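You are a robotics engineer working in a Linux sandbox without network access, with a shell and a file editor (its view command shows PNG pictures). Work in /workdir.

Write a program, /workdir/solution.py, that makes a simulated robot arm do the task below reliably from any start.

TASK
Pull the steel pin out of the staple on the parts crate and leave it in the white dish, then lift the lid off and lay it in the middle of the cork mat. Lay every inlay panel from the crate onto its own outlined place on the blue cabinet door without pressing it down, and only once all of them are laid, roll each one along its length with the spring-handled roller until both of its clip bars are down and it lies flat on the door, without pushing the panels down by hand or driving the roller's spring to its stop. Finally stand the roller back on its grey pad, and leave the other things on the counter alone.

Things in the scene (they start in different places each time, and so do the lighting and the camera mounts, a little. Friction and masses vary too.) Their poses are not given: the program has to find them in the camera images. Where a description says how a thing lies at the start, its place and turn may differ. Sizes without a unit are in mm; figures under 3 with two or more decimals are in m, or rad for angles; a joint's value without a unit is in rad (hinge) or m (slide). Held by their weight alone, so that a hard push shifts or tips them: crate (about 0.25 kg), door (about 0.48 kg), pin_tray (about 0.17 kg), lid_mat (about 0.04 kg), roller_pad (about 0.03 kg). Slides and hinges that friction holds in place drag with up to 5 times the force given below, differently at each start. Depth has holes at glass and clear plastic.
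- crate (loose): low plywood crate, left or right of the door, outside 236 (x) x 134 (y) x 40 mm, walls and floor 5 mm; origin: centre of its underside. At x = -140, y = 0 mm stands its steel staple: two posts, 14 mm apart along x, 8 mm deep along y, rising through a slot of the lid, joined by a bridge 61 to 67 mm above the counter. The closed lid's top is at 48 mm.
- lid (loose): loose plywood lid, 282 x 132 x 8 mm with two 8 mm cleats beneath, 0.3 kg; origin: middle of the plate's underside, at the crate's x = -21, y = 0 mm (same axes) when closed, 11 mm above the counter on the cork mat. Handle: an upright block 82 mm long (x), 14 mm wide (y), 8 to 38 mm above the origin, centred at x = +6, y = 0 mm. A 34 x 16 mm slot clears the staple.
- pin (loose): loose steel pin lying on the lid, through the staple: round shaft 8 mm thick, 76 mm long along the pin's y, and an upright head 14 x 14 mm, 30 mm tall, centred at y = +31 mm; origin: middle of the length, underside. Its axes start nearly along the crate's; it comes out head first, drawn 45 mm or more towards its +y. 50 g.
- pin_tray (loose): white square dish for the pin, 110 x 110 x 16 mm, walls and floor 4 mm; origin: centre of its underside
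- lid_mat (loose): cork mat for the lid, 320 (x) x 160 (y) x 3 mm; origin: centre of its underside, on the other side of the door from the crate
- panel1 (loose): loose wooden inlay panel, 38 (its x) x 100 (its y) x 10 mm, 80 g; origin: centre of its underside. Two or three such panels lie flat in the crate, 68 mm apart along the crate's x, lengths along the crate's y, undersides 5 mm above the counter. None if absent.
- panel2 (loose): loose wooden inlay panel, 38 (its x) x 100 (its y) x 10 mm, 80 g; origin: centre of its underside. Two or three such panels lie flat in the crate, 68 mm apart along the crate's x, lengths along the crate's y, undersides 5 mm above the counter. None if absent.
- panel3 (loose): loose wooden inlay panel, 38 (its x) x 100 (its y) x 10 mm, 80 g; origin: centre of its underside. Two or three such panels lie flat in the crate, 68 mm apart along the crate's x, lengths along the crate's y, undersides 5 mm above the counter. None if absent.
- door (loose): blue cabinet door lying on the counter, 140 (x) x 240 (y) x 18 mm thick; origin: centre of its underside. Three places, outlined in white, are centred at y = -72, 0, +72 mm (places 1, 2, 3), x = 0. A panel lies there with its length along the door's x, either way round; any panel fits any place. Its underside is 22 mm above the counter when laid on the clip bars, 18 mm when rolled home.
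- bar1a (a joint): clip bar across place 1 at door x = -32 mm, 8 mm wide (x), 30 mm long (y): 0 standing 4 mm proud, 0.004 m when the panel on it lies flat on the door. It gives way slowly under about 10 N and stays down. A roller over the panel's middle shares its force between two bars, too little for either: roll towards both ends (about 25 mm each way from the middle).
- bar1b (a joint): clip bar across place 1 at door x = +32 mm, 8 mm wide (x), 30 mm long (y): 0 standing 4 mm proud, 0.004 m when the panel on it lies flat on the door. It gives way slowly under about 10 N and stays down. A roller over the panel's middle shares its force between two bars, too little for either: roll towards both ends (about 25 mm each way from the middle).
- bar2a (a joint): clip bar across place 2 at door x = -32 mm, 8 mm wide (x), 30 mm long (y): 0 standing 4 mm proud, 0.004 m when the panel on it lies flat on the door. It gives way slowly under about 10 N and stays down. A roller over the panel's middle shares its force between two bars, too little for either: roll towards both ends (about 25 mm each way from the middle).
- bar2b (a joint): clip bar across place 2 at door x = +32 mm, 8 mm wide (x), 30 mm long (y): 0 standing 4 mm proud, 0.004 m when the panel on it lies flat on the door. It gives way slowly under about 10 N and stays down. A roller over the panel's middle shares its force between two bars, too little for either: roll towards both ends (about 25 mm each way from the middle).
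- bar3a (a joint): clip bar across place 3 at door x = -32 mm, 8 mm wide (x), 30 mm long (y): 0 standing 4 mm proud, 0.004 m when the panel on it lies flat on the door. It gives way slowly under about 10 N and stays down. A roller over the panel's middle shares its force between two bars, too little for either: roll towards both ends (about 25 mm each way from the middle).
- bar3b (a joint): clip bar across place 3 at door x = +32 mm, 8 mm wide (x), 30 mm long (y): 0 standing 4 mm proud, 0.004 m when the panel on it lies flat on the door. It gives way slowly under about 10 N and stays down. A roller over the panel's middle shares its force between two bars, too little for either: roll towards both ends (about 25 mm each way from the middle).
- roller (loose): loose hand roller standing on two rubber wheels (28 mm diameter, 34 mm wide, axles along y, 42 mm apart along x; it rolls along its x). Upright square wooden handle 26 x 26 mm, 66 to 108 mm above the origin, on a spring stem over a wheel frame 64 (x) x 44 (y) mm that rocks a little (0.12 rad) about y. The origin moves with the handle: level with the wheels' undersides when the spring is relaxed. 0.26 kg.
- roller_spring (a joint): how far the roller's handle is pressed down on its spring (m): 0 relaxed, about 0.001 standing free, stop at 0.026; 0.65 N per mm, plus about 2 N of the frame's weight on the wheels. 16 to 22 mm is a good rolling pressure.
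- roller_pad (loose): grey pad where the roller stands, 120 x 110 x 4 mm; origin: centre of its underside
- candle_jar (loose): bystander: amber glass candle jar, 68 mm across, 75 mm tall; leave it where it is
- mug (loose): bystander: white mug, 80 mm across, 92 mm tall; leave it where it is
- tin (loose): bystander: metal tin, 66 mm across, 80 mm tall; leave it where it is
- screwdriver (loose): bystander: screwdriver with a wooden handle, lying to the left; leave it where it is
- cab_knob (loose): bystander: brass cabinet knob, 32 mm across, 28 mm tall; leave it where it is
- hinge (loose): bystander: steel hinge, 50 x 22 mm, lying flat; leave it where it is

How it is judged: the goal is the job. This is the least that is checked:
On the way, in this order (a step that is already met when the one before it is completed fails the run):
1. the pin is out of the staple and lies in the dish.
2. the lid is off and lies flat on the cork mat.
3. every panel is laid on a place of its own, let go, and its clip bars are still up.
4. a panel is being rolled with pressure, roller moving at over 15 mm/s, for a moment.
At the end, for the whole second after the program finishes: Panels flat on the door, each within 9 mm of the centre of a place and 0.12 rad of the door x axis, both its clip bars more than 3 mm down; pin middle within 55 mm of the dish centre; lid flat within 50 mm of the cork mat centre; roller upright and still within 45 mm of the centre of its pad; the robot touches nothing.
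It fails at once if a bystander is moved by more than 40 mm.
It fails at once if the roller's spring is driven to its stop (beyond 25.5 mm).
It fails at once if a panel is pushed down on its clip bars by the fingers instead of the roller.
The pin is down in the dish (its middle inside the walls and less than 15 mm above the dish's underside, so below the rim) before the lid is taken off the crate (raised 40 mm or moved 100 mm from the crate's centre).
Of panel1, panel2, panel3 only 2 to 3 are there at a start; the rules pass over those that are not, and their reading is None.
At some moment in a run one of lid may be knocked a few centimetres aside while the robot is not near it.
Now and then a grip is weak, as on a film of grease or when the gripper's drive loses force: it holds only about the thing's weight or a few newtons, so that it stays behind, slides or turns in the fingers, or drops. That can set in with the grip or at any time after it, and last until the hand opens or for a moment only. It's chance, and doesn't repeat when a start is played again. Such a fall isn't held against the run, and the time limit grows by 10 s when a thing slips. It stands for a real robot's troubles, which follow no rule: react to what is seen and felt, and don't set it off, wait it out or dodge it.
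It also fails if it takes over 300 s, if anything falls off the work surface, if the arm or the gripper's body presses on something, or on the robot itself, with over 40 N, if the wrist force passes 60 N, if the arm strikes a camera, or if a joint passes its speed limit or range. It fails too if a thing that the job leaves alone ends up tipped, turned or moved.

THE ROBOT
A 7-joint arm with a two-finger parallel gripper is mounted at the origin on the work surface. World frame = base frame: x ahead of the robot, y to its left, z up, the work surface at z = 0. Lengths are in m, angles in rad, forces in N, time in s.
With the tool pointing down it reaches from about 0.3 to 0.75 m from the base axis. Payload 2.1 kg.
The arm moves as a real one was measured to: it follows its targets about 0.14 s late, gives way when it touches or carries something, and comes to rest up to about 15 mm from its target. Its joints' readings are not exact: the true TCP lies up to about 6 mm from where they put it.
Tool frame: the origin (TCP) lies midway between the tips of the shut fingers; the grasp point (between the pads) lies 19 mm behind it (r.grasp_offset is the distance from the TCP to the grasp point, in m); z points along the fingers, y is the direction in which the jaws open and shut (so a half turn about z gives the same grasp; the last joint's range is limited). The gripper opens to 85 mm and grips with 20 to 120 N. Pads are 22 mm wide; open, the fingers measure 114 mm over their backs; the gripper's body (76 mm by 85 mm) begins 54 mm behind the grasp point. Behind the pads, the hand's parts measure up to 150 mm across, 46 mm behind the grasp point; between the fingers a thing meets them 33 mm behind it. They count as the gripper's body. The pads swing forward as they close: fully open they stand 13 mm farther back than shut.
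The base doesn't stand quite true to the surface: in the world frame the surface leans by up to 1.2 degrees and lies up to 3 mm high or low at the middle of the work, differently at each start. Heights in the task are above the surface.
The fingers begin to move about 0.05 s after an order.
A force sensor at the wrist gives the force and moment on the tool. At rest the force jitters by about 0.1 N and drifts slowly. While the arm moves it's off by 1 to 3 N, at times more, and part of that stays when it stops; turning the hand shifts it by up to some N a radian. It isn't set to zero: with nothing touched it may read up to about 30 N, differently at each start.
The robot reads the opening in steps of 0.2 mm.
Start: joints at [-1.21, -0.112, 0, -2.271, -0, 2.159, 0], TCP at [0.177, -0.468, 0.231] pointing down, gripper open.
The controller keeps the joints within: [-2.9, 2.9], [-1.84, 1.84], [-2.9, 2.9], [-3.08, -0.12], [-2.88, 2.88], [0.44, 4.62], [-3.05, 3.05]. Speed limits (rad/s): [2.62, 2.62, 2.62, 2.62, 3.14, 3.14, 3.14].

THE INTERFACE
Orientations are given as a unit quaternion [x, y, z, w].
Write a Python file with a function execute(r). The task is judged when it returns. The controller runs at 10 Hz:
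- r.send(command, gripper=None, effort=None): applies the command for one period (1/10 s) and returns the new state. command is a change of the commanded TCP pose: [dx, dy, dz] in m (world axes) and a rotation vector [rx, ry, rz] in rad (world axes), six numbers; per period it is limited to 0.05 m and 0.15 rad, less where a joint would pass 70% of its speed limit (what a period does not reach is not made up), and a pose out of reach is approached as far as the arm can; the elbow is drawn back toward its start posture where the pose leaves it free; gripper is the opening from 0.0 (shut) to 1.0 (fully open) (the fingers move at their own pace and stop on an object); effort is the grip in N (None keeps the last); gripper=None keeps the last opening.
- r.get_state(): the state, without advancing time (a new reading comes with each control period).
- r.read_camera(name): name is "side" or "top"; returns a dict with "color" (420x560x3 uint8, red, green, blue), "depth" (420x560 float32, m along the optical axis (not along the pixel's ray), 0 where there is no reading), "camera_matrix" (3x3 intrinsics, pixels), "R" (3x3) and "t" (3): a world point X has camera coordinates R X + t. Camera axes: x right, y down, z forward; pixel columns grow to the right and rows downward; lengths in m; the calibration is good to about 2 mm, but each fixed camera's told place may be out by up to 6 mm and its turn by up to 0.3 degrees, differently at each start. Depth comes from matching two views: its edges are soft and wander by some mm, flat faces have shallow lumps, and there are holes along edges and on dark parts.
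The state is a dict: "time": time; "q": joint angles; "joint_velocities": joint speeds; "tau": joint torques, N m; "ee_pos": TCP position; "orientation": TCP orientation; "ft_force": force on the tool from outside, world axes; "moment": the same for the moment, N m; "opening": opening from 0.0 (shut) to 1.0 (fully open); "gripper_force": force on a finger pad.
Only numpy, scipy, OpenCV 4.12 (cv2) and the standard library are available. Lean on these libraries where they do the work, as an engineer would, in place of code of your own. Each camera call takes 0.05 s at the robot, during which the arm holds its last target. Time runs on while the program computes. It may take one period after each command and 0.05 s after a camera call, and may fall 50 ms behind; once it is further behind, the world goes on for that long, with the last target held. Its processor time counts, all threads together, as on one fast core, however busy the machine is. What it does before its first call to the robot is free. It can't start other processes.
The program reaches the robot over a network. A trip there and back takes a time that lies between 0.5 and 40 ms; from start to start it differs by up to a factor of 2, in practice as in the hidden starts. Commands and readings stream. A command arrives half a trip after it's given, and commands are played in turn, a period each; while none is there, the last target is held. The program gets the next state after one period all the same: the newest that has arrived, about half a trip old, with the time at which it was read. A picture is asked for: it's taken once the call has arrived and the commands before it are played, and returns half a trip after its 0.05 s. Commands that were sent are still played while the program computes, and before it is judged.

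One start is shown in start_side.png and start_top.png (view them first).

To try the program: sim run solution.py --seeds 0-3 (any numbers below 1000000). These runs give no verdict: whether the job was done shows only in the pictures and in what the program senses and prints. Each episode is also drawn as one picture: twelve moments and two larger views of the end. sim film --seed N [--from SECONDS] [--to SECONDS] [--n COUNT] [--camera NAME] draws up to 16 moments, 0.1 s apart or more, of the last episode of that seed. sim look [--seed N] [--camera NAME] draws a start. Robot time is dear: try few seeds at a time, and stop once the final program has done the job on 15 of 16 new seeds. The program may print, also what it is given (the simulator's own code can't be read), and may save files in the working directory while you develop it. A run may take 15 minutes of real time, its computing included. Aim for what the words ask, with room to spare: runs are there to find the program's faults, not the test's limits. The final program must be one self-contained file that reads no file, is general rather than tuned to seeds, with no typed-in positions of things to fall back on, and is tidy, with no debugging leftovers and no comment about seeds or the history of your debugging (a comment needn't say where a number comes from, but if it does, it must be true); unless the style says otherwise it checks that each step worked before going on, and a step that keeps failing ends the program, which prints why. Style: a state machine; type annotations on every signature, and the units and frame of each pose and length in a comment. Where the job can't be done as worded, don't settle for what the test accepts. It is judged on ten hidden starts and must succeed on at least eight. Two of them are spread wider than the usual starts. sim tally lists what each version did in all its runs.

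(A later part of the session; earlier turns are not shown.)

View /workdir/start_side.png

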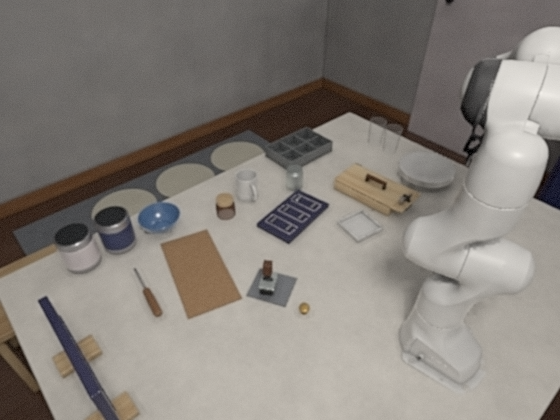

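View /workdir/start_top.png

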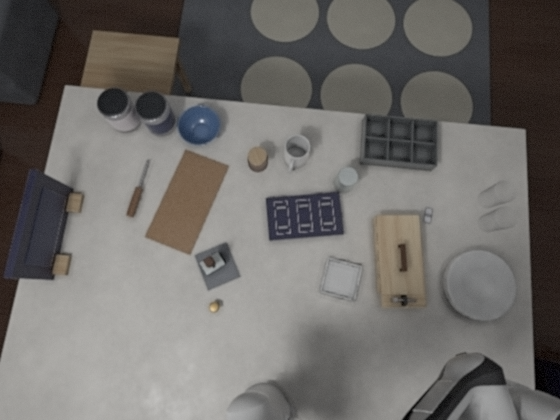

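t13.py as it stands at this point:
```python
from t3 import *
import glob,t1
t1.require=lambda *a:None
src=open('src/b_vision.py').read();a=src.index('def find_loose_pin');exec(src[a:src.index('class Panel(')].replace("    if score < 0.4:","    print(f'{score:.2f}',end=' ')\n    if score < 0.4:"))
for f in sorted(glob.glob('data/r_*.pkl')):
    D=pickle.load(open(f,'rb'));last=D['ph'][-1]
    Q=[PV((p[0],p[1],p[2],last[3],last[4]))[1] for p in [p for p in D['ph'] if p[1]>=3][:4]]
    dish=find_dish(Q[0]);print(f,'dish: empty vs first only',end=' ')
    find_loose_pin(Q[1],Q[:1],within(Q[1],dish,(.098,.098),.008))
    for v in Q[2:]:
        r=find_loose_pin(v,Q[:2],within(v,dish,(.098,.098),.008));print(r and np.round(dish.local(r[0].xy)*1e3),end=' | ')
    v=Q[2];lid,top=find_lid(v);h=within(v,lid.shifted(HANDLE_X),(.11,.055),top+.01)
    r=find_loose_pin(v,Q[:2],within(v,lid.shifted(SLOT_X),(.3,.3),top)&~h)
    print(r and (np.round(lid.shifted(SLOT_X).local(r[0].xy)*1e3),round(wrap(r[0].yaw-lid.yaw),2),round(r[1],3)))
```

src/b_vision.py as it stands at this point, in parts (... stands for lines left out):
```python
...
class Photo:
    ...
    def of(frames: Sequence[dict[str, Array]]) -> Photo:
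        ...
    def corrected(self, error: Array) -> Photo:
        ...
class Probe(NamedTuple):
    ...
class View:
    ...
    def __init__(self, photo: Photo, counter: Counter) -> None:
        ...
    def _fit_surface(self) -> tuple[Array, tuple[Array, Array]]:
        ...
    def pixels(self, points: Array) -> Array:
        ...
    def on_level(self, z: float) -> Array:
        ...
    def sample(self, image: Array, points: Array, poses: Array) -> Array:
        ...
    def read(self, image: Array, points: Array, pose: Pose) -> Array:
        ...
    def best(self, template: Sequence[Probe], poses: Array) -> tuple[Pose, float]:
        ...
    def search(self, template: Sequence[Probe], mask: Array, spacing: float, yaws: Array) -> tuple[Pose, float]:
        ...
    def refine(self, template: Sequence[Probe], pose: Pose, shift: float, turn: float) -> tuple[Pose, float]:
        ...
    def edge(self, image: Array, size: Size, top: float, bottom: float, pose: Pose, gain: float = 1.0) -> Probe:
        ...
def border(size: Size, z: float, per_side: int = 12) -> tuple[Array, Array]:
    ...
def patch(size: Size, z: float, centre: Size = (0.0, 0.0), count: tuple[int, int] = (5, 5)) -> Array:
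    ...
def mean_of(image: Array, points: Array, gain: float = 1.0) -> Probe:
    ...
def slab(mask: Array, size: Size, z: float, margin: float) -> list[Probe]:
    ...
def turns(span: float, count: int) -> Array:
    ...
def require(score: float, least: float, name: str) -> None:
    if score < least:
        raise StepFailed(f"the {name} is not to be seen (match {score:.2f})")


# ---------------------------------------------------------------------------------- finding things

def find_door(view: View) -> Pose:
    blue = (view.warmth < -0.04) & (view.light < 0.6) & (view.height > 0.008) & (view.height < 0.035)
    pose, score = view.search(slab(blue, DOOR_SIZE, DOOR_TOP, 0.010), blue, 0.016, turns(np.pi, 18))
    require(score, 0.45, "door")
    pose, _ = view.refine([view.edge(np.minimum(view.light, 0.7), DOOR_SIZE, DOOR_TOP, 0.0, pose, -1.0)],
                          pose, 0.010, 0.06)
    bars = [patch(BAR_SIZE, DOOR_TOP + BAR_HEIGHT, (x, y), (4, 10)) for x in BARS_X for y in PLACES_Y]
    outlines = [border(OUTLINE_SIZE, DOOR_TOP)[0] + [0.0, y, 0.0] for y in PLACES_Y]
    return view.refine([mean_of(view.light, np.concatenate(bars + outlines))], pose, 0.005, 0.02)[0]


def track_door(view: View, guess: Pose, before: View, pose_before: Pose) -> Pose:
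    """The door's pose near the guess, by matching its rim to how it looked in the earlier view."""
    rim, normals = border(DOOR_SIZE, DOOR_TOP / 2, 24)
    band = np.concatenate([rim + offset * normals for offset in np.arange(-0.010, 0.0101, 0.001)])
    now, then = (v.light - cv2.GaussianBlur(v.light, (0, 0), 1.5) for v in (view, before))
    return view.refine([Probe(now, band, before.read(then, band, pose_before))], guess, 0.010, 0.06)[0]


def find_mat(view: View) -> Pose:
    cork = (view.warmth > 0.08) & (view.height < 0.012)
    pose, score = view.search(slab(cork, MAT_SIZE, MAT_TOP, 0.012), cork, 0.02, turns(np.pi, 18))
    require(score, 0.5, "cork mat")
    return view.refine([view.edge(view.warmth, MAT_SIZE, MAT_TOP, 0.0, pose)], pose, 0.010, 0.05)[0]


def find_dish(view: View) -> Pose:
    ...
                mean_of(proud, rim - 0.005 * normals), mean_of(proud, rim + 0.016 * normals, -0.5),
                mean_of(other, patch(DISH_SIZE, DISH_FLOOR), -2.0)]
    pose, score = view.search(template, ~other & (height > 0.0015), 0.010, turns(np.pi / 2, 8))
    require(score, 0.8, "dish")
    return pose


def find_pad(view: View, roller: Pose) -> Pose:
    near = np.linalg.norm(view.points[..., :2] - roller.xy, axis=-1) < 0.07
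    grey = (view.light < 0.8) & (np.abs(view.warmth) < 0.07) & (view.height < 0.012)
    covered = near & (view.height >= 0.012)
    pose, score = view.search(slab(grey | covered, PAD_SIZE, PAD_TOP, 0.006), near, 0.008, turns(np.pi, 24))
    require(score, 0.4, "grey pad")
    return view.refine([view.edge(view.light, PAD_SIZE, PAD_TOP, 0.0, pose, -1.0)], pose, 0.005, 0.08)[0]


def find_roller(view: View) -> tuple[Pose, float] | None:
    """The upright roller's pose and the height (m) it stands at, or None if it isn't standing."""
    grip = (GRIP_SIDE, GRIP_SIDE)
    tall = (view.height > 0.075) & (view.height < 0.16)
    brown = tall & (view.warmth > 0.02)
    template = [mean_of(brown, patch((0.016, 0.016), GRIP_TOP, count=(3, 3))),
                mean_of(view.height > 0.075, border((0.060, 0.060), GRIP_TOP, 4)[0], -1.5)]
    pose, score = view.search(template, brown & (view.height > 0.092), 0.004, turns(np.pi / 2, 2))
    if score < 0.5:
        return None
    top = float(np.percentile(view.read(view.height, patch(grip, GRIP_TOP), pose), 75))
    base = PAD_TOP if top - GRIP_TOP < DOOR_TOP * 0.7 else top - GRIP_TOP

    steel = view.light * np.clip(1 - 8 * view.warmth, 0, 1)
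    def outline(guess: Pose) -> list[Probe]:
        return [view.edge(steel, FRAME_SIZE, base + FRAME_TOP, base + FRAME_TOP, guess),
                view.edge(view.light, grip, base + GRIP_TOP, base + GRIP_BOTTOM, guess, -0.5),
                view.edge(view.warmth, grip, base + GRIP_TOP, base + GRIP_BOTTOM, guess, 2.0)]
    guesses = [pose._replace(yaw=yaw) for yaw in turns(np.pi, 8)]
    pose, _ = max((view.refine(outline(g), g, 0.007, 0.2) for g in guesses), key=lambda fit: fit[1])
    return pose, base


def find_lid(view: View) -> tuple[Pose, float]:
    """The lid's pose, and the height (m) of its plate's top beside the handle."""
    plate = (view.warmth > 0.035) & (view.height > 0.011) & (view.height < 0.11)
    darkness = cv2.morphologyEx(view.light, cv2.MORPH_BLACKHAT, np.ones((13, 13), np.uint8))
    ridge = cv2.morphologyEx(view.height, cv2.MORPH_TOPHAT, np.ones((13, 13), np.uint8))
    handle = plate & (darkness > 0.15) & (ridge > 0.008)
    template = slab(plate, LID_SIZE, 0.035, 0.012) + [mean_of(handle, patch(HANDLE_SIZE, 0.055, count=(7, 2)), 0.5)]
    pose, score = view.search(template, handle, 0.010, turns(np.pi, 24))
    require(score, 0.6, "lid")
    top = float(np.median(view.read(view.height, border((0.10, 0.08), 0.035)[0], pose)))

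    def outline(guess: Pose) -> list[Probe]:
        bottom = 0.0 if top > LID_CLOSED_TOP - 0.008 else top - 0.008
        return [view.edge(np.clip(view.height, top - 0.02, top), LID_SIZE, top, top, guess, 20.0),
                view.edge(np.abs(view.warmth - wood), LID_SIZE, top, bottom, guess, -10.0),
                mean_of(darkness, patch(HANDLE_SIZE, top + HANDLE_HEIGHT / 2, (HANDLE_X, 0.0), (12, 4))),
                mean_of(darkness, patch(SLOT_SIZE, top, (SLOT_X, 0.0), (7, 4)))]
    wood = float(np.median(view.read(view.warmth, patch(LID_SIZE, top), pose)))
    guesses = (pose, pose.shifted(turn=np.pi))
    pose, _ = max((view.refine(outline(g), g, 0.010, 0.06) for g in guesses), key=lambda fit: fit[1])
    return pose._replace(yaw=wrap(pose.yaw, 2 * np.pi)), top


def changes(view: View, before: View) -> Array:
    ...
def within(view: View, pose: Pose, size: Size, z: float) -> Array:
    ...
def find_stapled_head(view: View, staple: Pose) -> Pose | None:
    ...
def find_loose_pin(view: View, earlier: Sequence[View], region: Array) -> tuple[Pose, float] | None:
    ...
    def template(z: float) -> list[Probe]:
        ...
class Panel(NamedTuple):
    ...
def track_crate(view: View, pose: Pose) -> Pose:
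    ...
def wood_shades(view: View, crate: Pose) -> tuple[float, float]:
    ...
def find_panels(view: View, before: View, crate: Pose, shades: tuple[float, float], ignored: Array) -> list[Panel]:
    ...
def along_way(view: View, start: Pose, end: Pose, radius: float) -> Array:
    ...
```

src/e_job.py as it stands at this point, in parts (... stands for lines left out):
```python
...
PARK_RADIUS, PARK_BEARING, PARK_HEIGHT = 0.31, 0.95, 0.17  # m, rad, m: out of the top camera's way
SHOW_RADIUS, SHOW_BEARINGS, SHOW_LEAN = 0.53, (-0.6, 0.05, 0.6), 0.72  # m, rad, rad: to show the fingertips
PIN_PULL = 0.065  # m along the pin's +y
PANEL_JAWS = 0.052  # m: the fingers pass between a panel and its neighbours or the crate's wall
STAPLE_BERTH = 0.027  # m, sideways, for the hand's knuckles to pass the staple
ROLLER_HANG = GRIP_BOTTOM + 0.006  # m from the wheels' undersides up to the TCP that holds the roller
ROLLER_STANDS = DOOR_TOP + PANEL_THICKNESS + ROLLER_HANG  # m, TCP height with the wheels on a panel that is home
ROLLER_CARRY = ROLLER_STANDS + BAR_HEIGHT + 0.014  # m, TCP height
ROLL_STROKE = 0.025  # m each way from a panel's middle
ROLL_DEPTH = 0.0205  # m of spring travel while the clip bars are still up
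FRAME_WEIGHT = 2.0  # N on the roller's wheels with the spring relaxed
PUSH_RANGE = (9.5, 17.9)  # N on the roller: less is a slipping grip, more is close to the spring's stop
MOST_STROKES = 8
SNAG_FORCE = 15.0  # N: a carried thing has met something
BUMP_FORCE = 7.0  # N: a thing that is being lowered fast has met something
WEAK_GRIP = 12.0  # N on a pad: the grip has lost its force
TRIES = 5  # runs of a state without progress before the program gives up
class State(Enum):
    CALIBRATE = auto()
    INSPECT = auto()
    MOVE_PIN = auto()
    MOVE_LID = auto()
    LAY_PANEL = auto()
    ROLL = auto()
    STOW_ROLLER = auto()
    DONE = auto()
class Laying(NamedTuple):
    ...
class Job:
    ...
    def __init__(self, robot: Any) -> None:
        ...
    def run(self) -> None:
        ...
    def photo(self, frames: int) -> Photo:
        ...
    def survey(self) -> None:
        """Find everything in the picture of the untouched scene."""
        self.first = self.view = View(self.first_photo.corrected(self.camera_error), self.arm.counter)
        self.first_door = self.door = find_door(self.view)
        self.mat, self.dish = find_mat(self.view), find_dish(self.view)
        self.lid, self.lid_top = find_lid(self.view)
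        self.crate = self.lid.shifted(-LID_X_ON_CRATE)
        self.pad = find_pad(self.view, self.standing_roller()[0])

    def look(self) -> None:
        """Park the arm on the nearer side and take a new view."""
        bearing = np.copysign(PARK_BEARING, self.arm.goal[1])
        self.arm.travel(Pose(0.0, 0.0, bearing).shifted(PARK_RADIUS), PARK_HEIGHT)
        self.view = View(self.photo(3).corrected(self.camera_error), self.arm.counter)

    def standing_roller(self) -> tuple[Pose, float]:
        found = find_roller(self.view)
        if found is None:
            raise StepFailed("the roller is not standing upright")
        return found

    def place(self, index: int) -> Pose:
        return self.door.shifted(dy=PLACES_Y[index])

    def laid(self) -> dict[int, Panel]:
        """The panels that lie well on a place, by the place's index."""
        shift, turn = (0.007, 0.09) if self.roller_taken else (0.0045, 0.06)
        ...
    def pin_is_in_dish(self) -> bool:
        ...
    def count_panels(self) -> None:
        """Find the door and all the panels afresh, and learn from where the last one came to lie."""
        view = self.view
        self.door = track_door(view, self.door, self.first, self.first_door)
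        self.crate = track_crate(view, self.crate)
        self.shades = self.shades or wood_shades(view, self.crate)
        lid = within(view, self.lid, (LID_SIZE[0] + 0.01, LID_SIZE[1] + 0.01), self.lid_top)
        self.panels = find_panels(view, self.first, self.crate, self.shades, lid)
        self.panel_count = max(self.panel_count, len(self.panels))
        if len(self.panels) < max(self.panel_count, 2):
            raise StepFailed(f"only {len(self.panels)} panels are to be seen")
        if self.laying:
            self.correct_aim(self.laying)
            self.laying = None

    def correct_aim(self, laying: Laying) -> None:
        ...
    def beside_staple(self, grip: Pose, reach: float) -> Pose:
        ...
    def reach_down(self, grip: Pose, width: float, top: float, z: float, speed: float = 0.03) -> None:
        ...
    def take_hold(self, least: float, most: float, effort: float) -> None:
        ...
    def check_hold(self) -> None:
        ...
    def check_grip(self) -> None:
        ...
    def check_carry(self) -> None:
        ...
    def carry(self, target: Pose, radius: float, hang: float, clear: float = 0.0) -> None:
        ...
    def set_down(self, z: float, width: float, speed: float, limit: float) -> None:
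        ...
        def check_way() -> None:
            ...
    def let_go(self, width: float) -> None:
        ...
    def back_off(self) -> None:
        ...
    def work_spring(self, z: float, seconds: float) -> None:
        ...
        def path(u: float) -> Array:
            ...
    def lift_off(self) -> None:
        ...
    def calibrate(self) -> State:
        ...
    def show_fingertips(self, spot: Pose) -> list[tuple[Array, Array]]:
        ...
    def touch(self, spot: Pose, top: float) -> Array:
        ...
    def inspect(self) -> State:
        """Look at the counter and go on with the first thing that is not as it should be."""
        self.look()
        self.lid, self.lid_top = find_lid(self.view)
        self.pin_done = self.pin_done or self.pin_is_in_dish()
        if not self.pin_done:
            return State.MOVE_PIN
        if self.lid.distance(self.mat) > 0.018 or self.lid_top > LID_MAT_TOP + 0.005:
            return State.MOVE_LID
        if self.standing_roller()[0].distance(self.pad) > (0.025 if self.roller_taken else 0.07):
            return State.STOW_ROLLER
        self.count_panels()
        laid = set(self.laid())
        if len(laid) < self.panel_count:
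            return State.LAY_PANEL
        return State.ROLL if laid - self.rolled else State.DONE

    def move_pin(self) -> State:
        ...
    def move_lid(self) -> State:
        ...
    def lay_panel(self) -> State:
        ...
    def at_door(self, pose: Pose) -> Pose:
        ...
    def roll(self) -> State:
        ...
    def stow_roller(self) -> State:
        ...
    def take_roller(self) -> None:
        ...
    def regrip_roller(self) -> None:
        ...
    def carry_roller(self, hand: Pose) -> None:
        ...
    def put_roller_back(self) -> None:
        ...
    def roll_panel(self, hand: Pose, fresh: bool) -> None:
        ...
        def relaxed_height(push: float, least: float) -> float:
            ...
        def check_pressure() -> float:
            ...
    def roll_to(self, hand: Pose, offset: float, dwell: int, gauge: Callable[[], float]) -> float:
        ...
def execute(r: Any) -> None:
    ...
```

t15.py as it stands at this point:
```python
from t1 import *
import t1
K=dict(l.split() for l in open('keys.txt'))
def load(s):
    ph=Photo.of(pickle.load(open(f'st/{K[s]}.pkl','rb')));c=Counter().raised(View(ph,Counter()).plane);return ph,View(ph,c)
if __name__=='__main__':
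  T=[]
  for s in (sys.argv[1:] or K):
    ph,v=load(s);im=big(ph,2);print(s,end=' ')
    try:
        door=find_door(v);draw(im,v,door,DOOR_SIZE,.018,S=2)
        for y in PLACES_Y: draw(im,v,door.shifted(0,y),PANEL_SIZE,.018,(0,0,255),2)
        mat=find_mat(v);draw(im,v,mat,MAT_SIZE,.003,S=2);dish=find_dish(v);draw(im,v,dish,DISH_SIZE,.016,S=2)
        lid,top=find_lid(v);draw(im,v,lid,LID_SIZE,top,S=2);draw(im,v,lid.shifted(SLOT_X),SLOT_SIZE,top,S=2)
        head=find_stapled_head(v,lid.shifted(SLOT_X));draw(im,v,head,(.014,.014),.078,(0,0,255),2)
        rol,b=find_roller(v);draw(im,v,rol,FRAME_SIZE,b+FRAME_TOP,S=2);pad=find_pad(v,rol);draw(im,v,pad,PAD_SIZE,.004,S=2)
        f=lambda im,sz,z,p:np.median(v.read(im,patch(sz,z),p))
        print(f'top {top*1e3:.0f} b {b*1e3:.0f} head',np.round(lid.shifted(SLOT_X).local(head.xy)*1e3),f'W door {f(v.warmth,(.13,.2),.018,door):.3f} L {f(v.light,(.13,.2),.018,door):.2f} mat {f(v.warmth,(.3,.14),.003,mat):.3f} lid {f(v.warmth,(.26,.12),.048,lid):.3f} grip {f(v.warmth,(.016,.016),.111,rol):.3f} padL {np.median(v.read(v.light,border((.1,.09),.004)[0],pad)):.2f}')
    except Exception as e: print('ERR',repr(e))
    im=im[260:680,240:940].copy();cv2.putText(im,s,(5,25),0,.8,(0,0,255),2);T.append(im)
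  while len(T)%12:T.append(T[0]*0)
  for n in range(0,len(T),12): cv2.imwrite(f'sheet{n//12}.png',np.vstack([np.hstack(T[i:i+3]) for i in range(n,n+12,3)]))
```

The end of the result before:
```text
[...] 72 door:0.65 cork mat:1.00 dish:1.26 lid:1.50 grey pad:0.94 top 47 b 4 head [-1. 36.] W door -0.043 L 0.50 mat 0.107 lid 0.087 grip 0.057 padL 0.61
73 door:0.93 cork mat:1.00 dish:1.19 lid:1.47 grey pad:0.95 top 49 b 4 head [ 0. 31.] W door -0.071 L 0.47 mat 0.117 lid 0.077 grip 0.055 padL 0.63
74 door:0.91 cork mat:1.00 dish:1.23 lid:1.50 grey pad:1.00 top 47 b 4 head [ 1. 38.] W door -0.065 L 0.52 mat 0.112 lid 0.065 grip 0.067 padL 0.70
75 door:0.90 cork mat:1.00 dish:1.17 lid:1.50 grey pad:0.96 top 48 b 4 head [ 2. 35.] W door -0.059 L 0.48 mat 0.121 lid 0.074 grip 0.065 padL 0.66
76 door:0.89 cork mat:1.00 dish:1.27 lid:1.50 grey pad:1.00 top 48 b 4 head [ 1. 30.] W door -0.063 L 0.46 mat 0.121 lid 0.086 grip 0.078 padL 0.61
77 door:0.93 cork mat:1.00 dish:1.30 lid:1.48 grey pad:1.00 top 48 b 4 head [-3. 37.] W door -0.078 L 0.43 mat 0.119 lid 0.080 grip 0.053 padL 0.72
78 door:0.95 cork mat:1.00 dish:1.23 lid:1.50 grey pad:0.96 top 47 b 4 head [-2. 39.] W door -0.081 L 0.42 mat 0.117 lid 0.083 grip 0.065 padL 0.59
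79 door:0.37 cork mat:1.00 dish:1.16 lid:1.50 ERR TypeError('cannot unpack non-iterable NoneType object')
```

```bash
cd /workdir && cat > t16.py <<'E'
from t15 import *
T=[]
for s in sys.argv[1:]:
    ph,v=load(s);c=lambda x:cv2.resize(x[140:330,130:460],None,fx=2,fy=2,interpolation=cv2.INTER_CUBIC)
    cm=lambda x:cv2.applyColorMap((np.clip(x,0,1)*255).astype(np.uint8),cv2.COLORMAP_TURBO)
    a=c(big(ph,1));cv2.putText(a,s,(5,25),0,.8,(0,0,255),2)
    T.append(np.hstack([a,c(cm(v.warmth/.24+.4)),c(cm(v.height/.05+.1))]))
cv2.imwrite('a.png',np.vstack(T))
E
python3 t16.py 15 71 79 58 41
```

View /workdir/a.png

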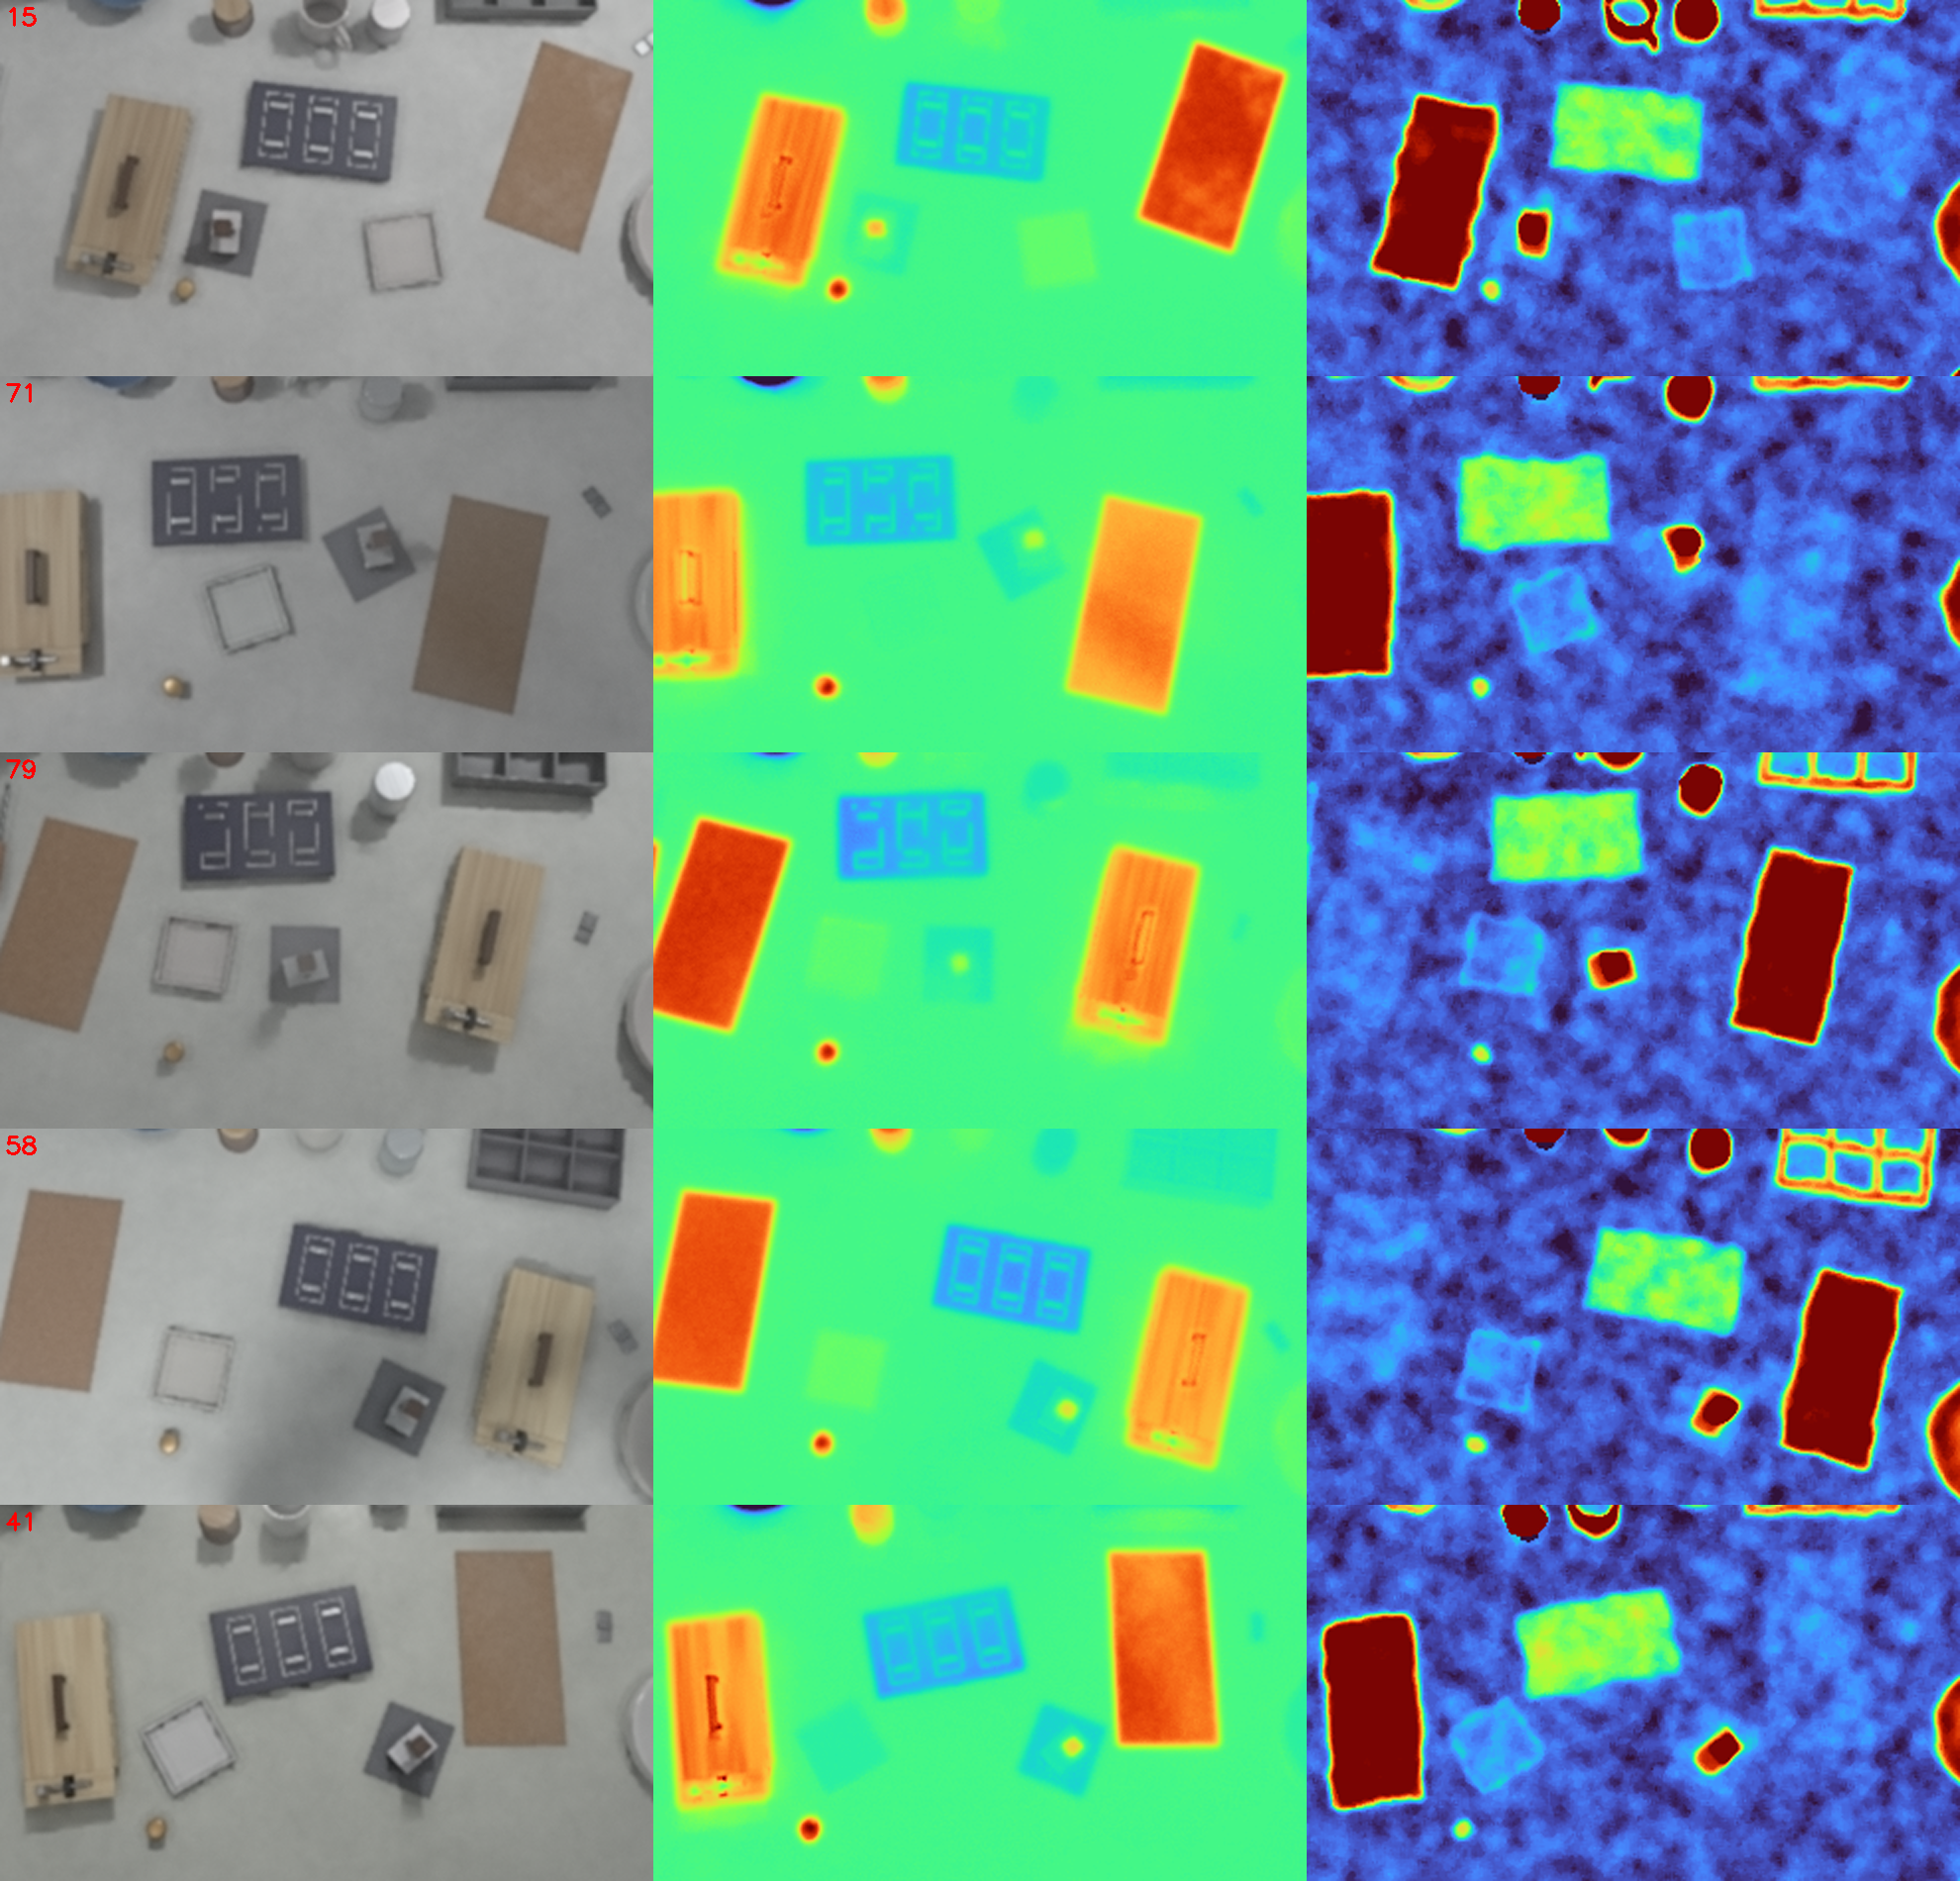

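```bash
cd /workdir && python3 - <<'E'
def rep(a,b):
    global s
    assert s.count(a)==1,(s.count(a),a)
    s=s.replace(a,b)
s=open('src/b_vision.py').read()
a=s.index('def find_door');b=s.index('def find_mat')
s=s[:a]+'''def outline_door(view: View) -> Pose:
    """The door's pose to a few millimetres: a raised slab with a bluish margin."""
    raised = (view.height > 0.009) & (view.height < 0.045)
    margin = border((DOOR_SIZE[0] - 0.014, DOOR_SIZE[1] - 0.014), DOOR_TOP, 6)[0]
    template = slab(raised, DOOR_SIZE, DOOR_TOP, 0.010) + [mean_of(view.warmth < -0.008, margin)]
    pose, score = view.search(template, raised, 0.016, turns(np.pi, 18))
    require(score, 1.3, "door")
    return view.refine([view.edge(np.minimum(view.warmth, 0.0), DOOR_SIZE, DOOR_TOP, 0.0, pose, -1.0)],
                       pose, 0.008, 0.06)[0]


def find_door(view: View) -> Pose:
    """The bare door's exact pose, from its clip bars and painted outlines."""
    bars = [patch(BAR_SIZE, DOOR_TOP + BAR_HEIGHT, (x, y), (4, 10)) for x in BARS_X for y in PLACES_Y]
    outlines = [border(OUTLINE_SIZE, DOOR_TOP)[0] + [0.0, y, 0.0] for y in PLACES_Y]
    marks = mean_of(view.light, np.concatenate(bars + outlines))
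    return view.refine([marks], outline_door(view), 0.004, 0.02)[0]


def track_door(view: View, before: View, pose_before: Pose) -> Pose:
    """The door's exact pose with panels on it, by matching its rim to how it looked in the earlier view."""
    guess = outline_door(view)
    guess = guess._replace(yaw=pose_before.yaw + wrap(guess.yaw - pose_before.yaw))
    rim, normals = border(DOOR_SIZE, DOOR_TOP / 2, 24)
    band = np.concatenate([rim + offset * normals for offset in np.arange(-0.010, 0.0101, 0.001)])
    now, then = (v.light - cv2.GaussianBlur(v.light, (0, 0), 1.5) for v in (view, before))
    return view.refine([Probe(now, band, before.read(then, band, pose_before))], guess, 0.005, 0.03)[0]


'''+s[b:]
rep("cork = (view.warmth > 0.08)","cork = (view.warmth > 0.035)")
a=s.index('def find_pad');b=s.index('def find_roller')
s=s[:a]+'''def find_pad(view: View, roller: Pose) -> Pose:
    """A rectangle under the roller that is darker and bluer than its surroundings."""
    near = np.linalg.norm(view.points[..., :2] - roller.xy, axis=-1) < 0.06
    tone = np.log(view.light + 0.05) + 15 * np.clip(view.warmth, -0.03, 0.0)
    pose, score = view.search(slab(-tone, PAD_SIZE, PAD_TOP, 0.005), near, 0.008, turns(np.pi, 24))
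    require(score, 0.15, "grey pad")
    return view.refine([view.edge(tone, PAD_SIZE, PAD_TOP, 0.0, pose, -1.0)], pose, 0.005, 0.08)[0]


'''+s[b:]
rep('''    tall = (view.height > 0.075) & (view.height < 0.16)
    brown = tall & (view.warmth > 0.02)
    template = [mean_of(brown, patch((0.016, 0.016), GRIP_TOP, count=(3, 3))),
                mean_of(view.height > 0.075, border((0.060, 0.060), GRIP_TOP, 4)[0], -1.5)]
    pose, score = view.search(template, brown & (view.height > 0.092), 0.004, turns(np.pi / 2, 2))
    if score < 0.5:
        return None
''','''    tall = (view.height > 0.095) & (view.height < TALLEST)
    face, around = patch((0.016, 0.016), GRIP_TOP, count=(3, 3)), border((0.060, 0.060), GRIP_TOP, 4)[0]
    brown = np.clip(view.warmth, -0.02, 0.02) / 0.02
    template = [mean_of(tall, face), mean_of(view.height > 0.075, around, -1.5),
                mean_of(brown, face, 0.4), mean_of(brown, around, -0.4)]
    pose, score = view.search(template, tall, 0.004, turns(np.pi / 2, 2))
    require(score, 0.8, "roller's upright handle")
''')
rep('''def find_roller(view: View) -> tuple[Pose, float] | None:
    """The upright roller's pose and the height (m) it stands at, or None if it isn't standing."""''','''def find_roller(view: View) -> tuple[Pose, float]:
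    """The upright roller's pose and the height (m) it stands at."""''')
rep("plate = (view.warmth > 0.035)","plate = (view.warmth > 0.025)")
rep("(darkness > 0.15)","(darkness > 0.10)")
open('src/b_vision.py','w').write(s)
s=open('src/e_job.py').read()
rep('''    def standing_roller(self) -> tuple[Pose, float]:
        found = find_roller(self.view)
        if found is None:
            raise StepFailed("the roller is not standing upright")
        return found

''','')
s=s.replace("self.standing_roller()","find_roller(self.view)")
rep("track_door(view, self.door, self.first, self.first_door)","track_door(view, self.first, self.first_door)")
open('src/e_job.py','w').write(s)
E
sed -i "s/padL {np.median(v.read(v.light,border((.1,.09),.004)\[0\],pad)):.2f}/dishL {f(v.light,(.08,.08),.004,dish):.2f} W {f(v.warmth,(.08,.08),.004,dish):.3f}/" t15.py; python3 t15.py | sed "s/roller's upright handle/rol/;s/cork //;s/grey //"
```

```text
15 door:2.00 mat:1.00 dish:1.29 lid:1.50 rol:1.49 pad:0.46 top 47 b 4 head [ 2. 28.] W door -0.028 L 0.58 mat 0.110 lid 0.082 grip 0.058 dishL 1.02 W 0.007
20 door:2.00 mat:1.00 dish:1.37 lid:1.45 rol:1.79 pad:0.83 top 48 b 4 head [-2. 30.] W door -0.080 L 0.43 mat 0.123 lid 0.063 grip 0.055 dishL 1.13 W -0.014
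21 door:2.00 mat:1.00 dish:1.25 lid:1.50 rol:1.65 pad:0.50 top 48 b 4 head [ 2. 35.] W door -0.034 L 0.61 mat 0.120 lid 0.070 grip 0.046 dishL 1.01 W -0.000
22 door:2.00 mat:1.00 dish:1.24 lid:1.45 rol:1.80 pad:0.77 top 48 b 4 head [ 0. 28.] W door -0.074 L 0.42 mat 0.115 lid 0.073 grip 0.062 dishL 1.03 W -0.002
23 door:2.00 mat:1.00 dish:1.34 lid:1.48 rol:1.78 pad:0.60 top 48 b 4 head [ 0. 29.] W door -0.069 L 0.49 mat 0.112 lid 0.079 grip 0.047 dishL 1.12 W -0.011
24 door:2.00 mat:1.00 dish:1.16 lid:1.41 rol:1.78 pad:0.63 top 47 b 4 head [ 1. 38.] W door -0.056 L 0.47 mat 0.113 lid 0.091 grip 0.090 dishL 1.12 W -0.009
25 door:2.00 mat:1.00 dish:1.24 lid:1.50 rol:1.59 pad:0.43 top 48 b 4 head [ 0. 30.] W door -0.045 L 0.60 mat 0.102 lid 0.070 grip 0.042 dishL 1.08 W 0.003
26 door:2.00 mat:1.00 dish:1.32 lid:1.50 rol:1.63 pad:0.58 top 49 b 4 head [ 1. 29.] W door -0.063 L 0.42 mat 0.116 lid 0.092 grip 0.047 dishL 0.81 W -0.001
27 door:2.00 mat:1.00 dish:1.20 lid:1.50 rol:1.77 pad:0.68 top 48 b 4 head [ 0. 34.] W door -0.056 L 0.49 mat 0.123 lid 0.076 grip 0.068 dishL 1.10 W -0.004
28 door:2.00 mat:1.00 dish:1.11 lid:1.47 rol:1.80 pad:0.70 top 48 b 4 head [ 1. 33.] W door -0.071 L 0.49 mat 0.110 lid 0.083 grip 0.057 dishL 1.13 W -0.012
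29 door:2.00 mat:1.00 dish:1.31 lid:1.47 rol:1.72 pad:0.69 top 48 b 4 head [ 1. 31.] W door -0.068 L 0.43 mat 0.132 lid 0.084 grip 0.068 dishL 1.00 W 0.008
30 door:2.00 mat:1.00 dish:1.20 lid:1.48 rol:1.64 pad:0.53 top 49 b 4 head [ 1. 31.] W door -0.058 L 0.43 mat 0.120 lid 0.092 grip 0.069 dishL 1.07 W -0.001
31 door:2.00 mat:1.00 dish:1.26 lid:1.50 rol:1.62 pad:0.44 top 48 b 4 head [ 1. 34.] W door -0.071 L 0.36 mat 0.127 lid 0.093 grip 0.108 dishL 1.24 W 0.008
32 door:2.00 mat:1.00 dish:1.39 lid:1.50 rol:1.73 pad:0.60 top 48 b 4 head [ 2. 37.] W door -0.068 L 0.40 mat 0.119 lid 0.090 grip 0.077 dishL 1.03 W -0.001
33 door:2.00 mat:1.00 dish:1.28 lid:1.47 rol:1.77 pad:0.59 top 48 b 4 head [-2. 28.] W door -0.085 L 0.42 mat 0.111 lid 0.076 grip 0.069 dishL 1.09 W -0.007
34 door:2.00 mat:1.00 dish:1.11 lid:1.45 rol:1.47 pad:0.46 top 47 b 4 head [-2. 34.] W door -0.039 L 0.54 mat 0.107 lid 0.090 grip 0.042 dishL 1.09 W 0.001
35 door:2.00 mat:1.00 dish:1.35 lid:1.50 rol:1.59 pad:0.51 top 48 b 4 head [ 1. 31.] W door -0.038 L 0.44 mat 0.106 lid 0.080 grip 0.048 dishL 0.78 W 0.011
36 door:2.00 mat:1.00 dish:1.14 lid:1.50 rol:1.71 pad:0.59 top 48 b 4 head [ 4. 32.] W door -0.035 L 0.57 mat 0.115 lid 0.099 grip 0.055 dishL 1.06 W 0.001
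37 door:2.00 mat:1.00 dish:1.19 lid:1.45 rol:1.77 pad:0.70 top 48 b 4 head [ 2. 37.] W door -0.091 L 0.38 mat 0.114 lid 0.080 grip 0.098 dishL 1.07 W -0.002
38 door:2.00 mat:1.00 dish:1.14 lid:1.50 rol:1.79 pad:0.61 top 48 b 4 head [ 3. 32.] W door -0.046 L 0.55 mat 0.100 lid 0.076 grip 0.046 dishL 1.05 W 0.004
39 door:2.00 mat:1.00 dish:1.13 lid:1.50 rol:1.78 pad:0.72 top 47 b 4 head [-0. 32.] W door -0.059 L 0.46 mat 0.132 lid 0.075 grip 0.071 dishL 1.05 W -0.009
40 door:2.00 mat:1.00 dish:1.25 lid:1.49 rol:1.76 pad:0.62 top 48 b 4 head [-1. 32.] W door -0.058 L 0.42 mat 0.113 lid 0.082 grip 0.059 dishL 1.04 W -0.000
41 door:2.00 mat:1.00 dish:1.23 lid:1.40 rol:1.76 pad:0.61 top 48 b 4 head [ 0. 32.] W door -0.030 L 0.70 mat 0.090 lid 0.077 grip 0.045 dishL 1.13 W -0.008
42 door:2.00 mat:1.00 dish:1.10 lid:1.50 rol:1.77 pad:0.57 top 47 b 4 head [ 1. 34.] W door -0.048 L 0.56 mat 0.100 lid 0.079 grip 0.041 dishL 1.14 W -0.008
43 door:2.00 mat:1.00 dish:1.21 lid:1.50 rol:1.64 pad:0.58 top 47 b 4 head [-3. 31.] W door -0.085 L 0.32 mat 0.126 lid 0.094 grip 0.082 dishL 0.99 W 0.005
44 door:2.00 mat:1.00 dish:1.34 lid:1.50 rol:1.77 pad:0.62 top 48 b 4 head [ 1. 34.] W door -0.072 L 0.43 mat 0.127 lid 0.087 grip 0.085 dishL 1.04 W 0.011
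45 door:2.00 mat:1.00 dish:1.32 lid:1.49 rol:1.76 pad:0.58 top 49 b 4 head [-2. 35.] W door -0.081 L 0.42 mat 0.128 lid 0.083 grip 0.084 dishL 1.08 W 0.001
46 door:2.00 mat:1.00 dish:1.08 lid:1.47 rol:1.79 pad:0.65 top 47 b 4 head [-3. 30.] W door -0.074 L 0.44 mat 0.118 lid 0.076 grip 0.069 dishL 1.10 W 0.004
47 door:2.00 mat:1.00 dish:1.14 lid:1.49 rol:1.76 pad:0.68 top 48 b 4 head [ 4. 33.] W door -0.072 L 0.46 mat 0.128 lid 0.084 grip 0.062 dishL 1.11 W -0.008
48 door:2.00 mat:1.00 dish:1.13 lid:1.48 rol:1.79 pad:0.67 top 48 b 4 head [ 2. 32.] W door -0.096 L 0.42 mat 0.116 lid 0.058 grip 0.053 dishL 1.06 W -0.010
49 door:2.00 mat:1.00 dish:1.17 lid:1.49 rol:1.71 pad:0.61 top 48 b 4 head [ 6. 33.] W door -0.055 L 0.46 mat 0.108 lid 0.077 grip 0.060 dishL 1.06 W -0.006
50 door:2.00 mat:1.00 dish:1.28 lid:1.39 rol:1.63 pad:0.65 top 48 b 4 head [-1. 29.] W door -0.058 L 0.46 mat 0.119 lid 0.087 grip 0.103 dishL 1.12 W -0.003
51 door:2.00 mat:1.00 dish:1.19 lid:1.50 rol:1.73 pad:0.65 top 48 b 4 head [-0. 33.] W door -0.092 L 0.38 mat 0.124 lid 0.080 grip 0.064 dishL 1.08 W -0.004
52 door:2.00 mat:1.00 dish:1.26 lid:1.48 rol:1.79 pad:0.70 top 48 b 4 head [-1. 36.] W door -0.069 L 0.42 mat 0.119 lid 0.084 grip 0.062 dishL 1.00 W 0.004
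53 door:2.00 mat:1.00 dish:1.17 lid:1.45 rol:1.80 pad:0.79 top 48 b 4 head [ 1. 22.] W door -0.077 L 0.42 mat 0.123 lid 0.066 grip 0.061 dishL 1.07 W 0.000
54 door:2.00 mat:1.00 dish:1.35 lid:1.46 rol:1.68 pad:0.49 top 47 b 4 head [-1. 37.] W door -0.044 L 0.53 mat 0.115 lid 0.070 grip 0.051 dishL 0.99 W -0.004
55 door:2.00 mat:1.00 dish:1.26 lid:1.50 rol:1.72 pad:0.62 top 48 b 4 head [-1. 32.] W door -0.080 L 0.38 mat 0.127 lid 0.083 grip 0.060 dishL 1.05 W -0.000
56 door:2.00 mat:1.00 dish:1.27 lid:1.50 rol:1.69 pad:0.52 top 47 b 4 head [-2. 33.] W door -0.081 L 0.39 mat 0.124 lid 0.080 grip 0.067 dishL 1.02 W -0.001
57 door:2.00 mat:1.00 dish:1.26 lid:1.50 rol:1.62 pad:0.59 top 49 b 4 head [ 1. 36.] W door -0.080 L 0.34 mat 0.134 lid 0.091 grip 0.079 dishL 1.03 W -0.000
58 door:2.00 mat:1.00 dish:1.34 lid:1.45 rol:1.68 pad:0.56 top 48 b 4 head [-2. 34.] W door -0.046 L 0.49 mat 0.100 lid 0.074 grip 0.041 dishL 1.00 W 0.007
59 door:2.00 mat:1.00 dish:1.07 lid:1.50 rol:1.73 pad:0.70 top 48 b 4 head [-1. 36.] W door -0.048 L 0.55 mat 0.119 lid 0.075 grip 0.064 dishL 1.08 W -0.002
60 door:2.00 mat:1.00 dish:1.34 lid:1.48 rol:1.75 pad:0.62 top 48 b 4 head [ 1. 34.] W door -0.049 L 0.51 mat 0.098 lid 0.064 grip 0.038 dishL 1.11 W -0.010
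61 door:2.00 mat:1.00 dish:1.37 lid:1.50 rol:1.71 pad:0.66 top 49 b 4 head [-1. 24.] W door -0.047 L 0.58 mat 0.117 lid 0.071 grip 0.048 dishL 1.04 W -0.008
62 door:2.00 mat:1.00 dish:1.28 lid:1.45 rol:1.77 pad:0.65 top 48 b 4 head [ 2. 26.] W door -0.065 L 0.44 mat 0.127 lid 0.093 grip 0.101 dishL 1.03 W 0.010
63 door:2.00 mat:1.00 dish:1.03 lid:1.49 rol:1.75 pad:0.53 top 47 b 4 head [-0. 34.] W door -0.046 L 0.52 mat 0.097 lid 0.083 grip 0.045 dishL 1.04 W -0.007
64 door:2.00 mat:1.00 dish:1.24 lid:1.50 rol:1.80 pad:0.60 top 47 b 4 head [-1. 38.] W door -0.093 L 0.36 mat 0.124 lid 0.085 grip 0.081 dishL 1.05 W -0.008
65 door:2.00 mat:1.00 dish:1.16 lid:1.49 rol:1.80 pad:0.67 top 47 b 4 head [-0. 33.] W door -0.068 L 0.48 mat 0.119 lid 0.076 grip 0.084 dishL 1.09 W -0.000
66 door:2.00 mat:1.00 dish:1.20 lid:1.50 rol:1.75 pad:0.69 top 48 b 4 head [-3. 33.] W door -0.084 L 0.40 mat 0.119 lid 0.063 grip 0.062 dishL 0.98 W -0.006
67 door:2.00 mat:1.00 dish:1.37 lid:1.50 rol:1.79 pad:0.72 top 49 b 4 head [-0. 39.] W door -0.081 L 0.38 mat 0.120 lid 0.083 grip 0.079 dishL 1.04 W -0.002
68 door:2.00 mat:1.00 dish:1.26 lid:1.50 rol:1.73 pad:0.50 top 47 b 4 head [ 2. 31.] W door -0.052 L 0.55 mat 0.106 lid 0.077 grip 0.047 dishL 1.15 W -0.011
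69 door:2.00 mat:1.00 dish:1.24 lid:1.46 rol:1.79 pad:0.63 top 47 b 4 head [ 1. 28.] W door -0.065 L 0.49 mat 0.109 lid 0.083 grip 0.047 dishL 1.14 W -0.016
70 door:2.00 mat:1.00 dish:1.25 lid:1.50 rol:1.74 pad:0.54 top 48 b 4 head [-2. 30.] W door -0.045 L 0.56 mat 0.101 lid 0.074 grip 0.035 dishL 1.11 W -0.003
71 door:2.00 mat:1.00 dish:1.25 lid:1.34 rol:1.52 pad:0.39 top 49 b 4 head [ 1. 38.] W door -0.032 L 0.57 mat 0.077 lid 0.075 grip 0.025 dishL 1.05 W -0.001
72 door:2.00 mat:1.00 dish:1.26 lid:1.50 rol:1.58 pad:0.58 top 47 b 4 head [-1. 36.] W door -0.043 L 0.50 mat 0.107 lid 0.087 grip 0.057 dishL 1.02 W 0.006
73 door:2.00 mat:1.00 dish:1.19 lid:1.48 rol:1.78 pad:0.73 top 49 b 4 head [-0. 31.] W door -0.071 L 0.47 mat 0.117 lid 0.077 grip 0.056 dishL 1.01 W 0.001
74 door:2.00 mat:1.00 dish:1.23 lid:1.50 rol:1.76 pad:0.59 top 47 b 4 head [ 1. 38.] W door -0.065 L 0.52 mat 0.112 lid 0.065 grip 0.068 dishL 1.07 W 0.000
75 door:2.00 mat:1.00 dish:1.17 lid:1.50 rol:1.79 pad:0.65 top 48 b 4 head [ 1. 35.] W door -0.059 L 0.48 mat 0.121 lid 0.074 grip 0.065 dishL 1.08 W -0.007
76 door:2.00 mat:1.00 dish:1.27 lid:1.50 rol:1.74 pad:0.59 top 48 b 4 head [ 1. 30.] W door -0.062 L 0.46 mat 0.121 lid 0.086 grip 0.078 dishL 0.92 W -0.004
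77 door:2.00 mat:1.00 dish:1.30 lid:1.50 rol:1.74 pad:0.54 top 48 b 4 head [-3. 38.] W door -0.078 L 0.43 mat 0.119 lid 0.079 grip 0.054 dishL 1.10 W -0.008
78 door:2.00 mat:1.00 dish:1.23 lid:1.50 rol:1.80 pad:0.69 top 47 b 4 head [-2. 39.] W door -0.081 L 0.42 mat 0.117 lid 0.083 grip 0.064 dishL 1.12 W -0.011
79 door:2.00 mat:1.00 dish:1.16 lid:1.50 rol:1.52 pad:0.36 top 49 b 4 head [ 0. 35.] W door -0.034 L 0.57 mat 0.110 lid 0.080 grip 0.016 dishL 1.01 W 0.005
```

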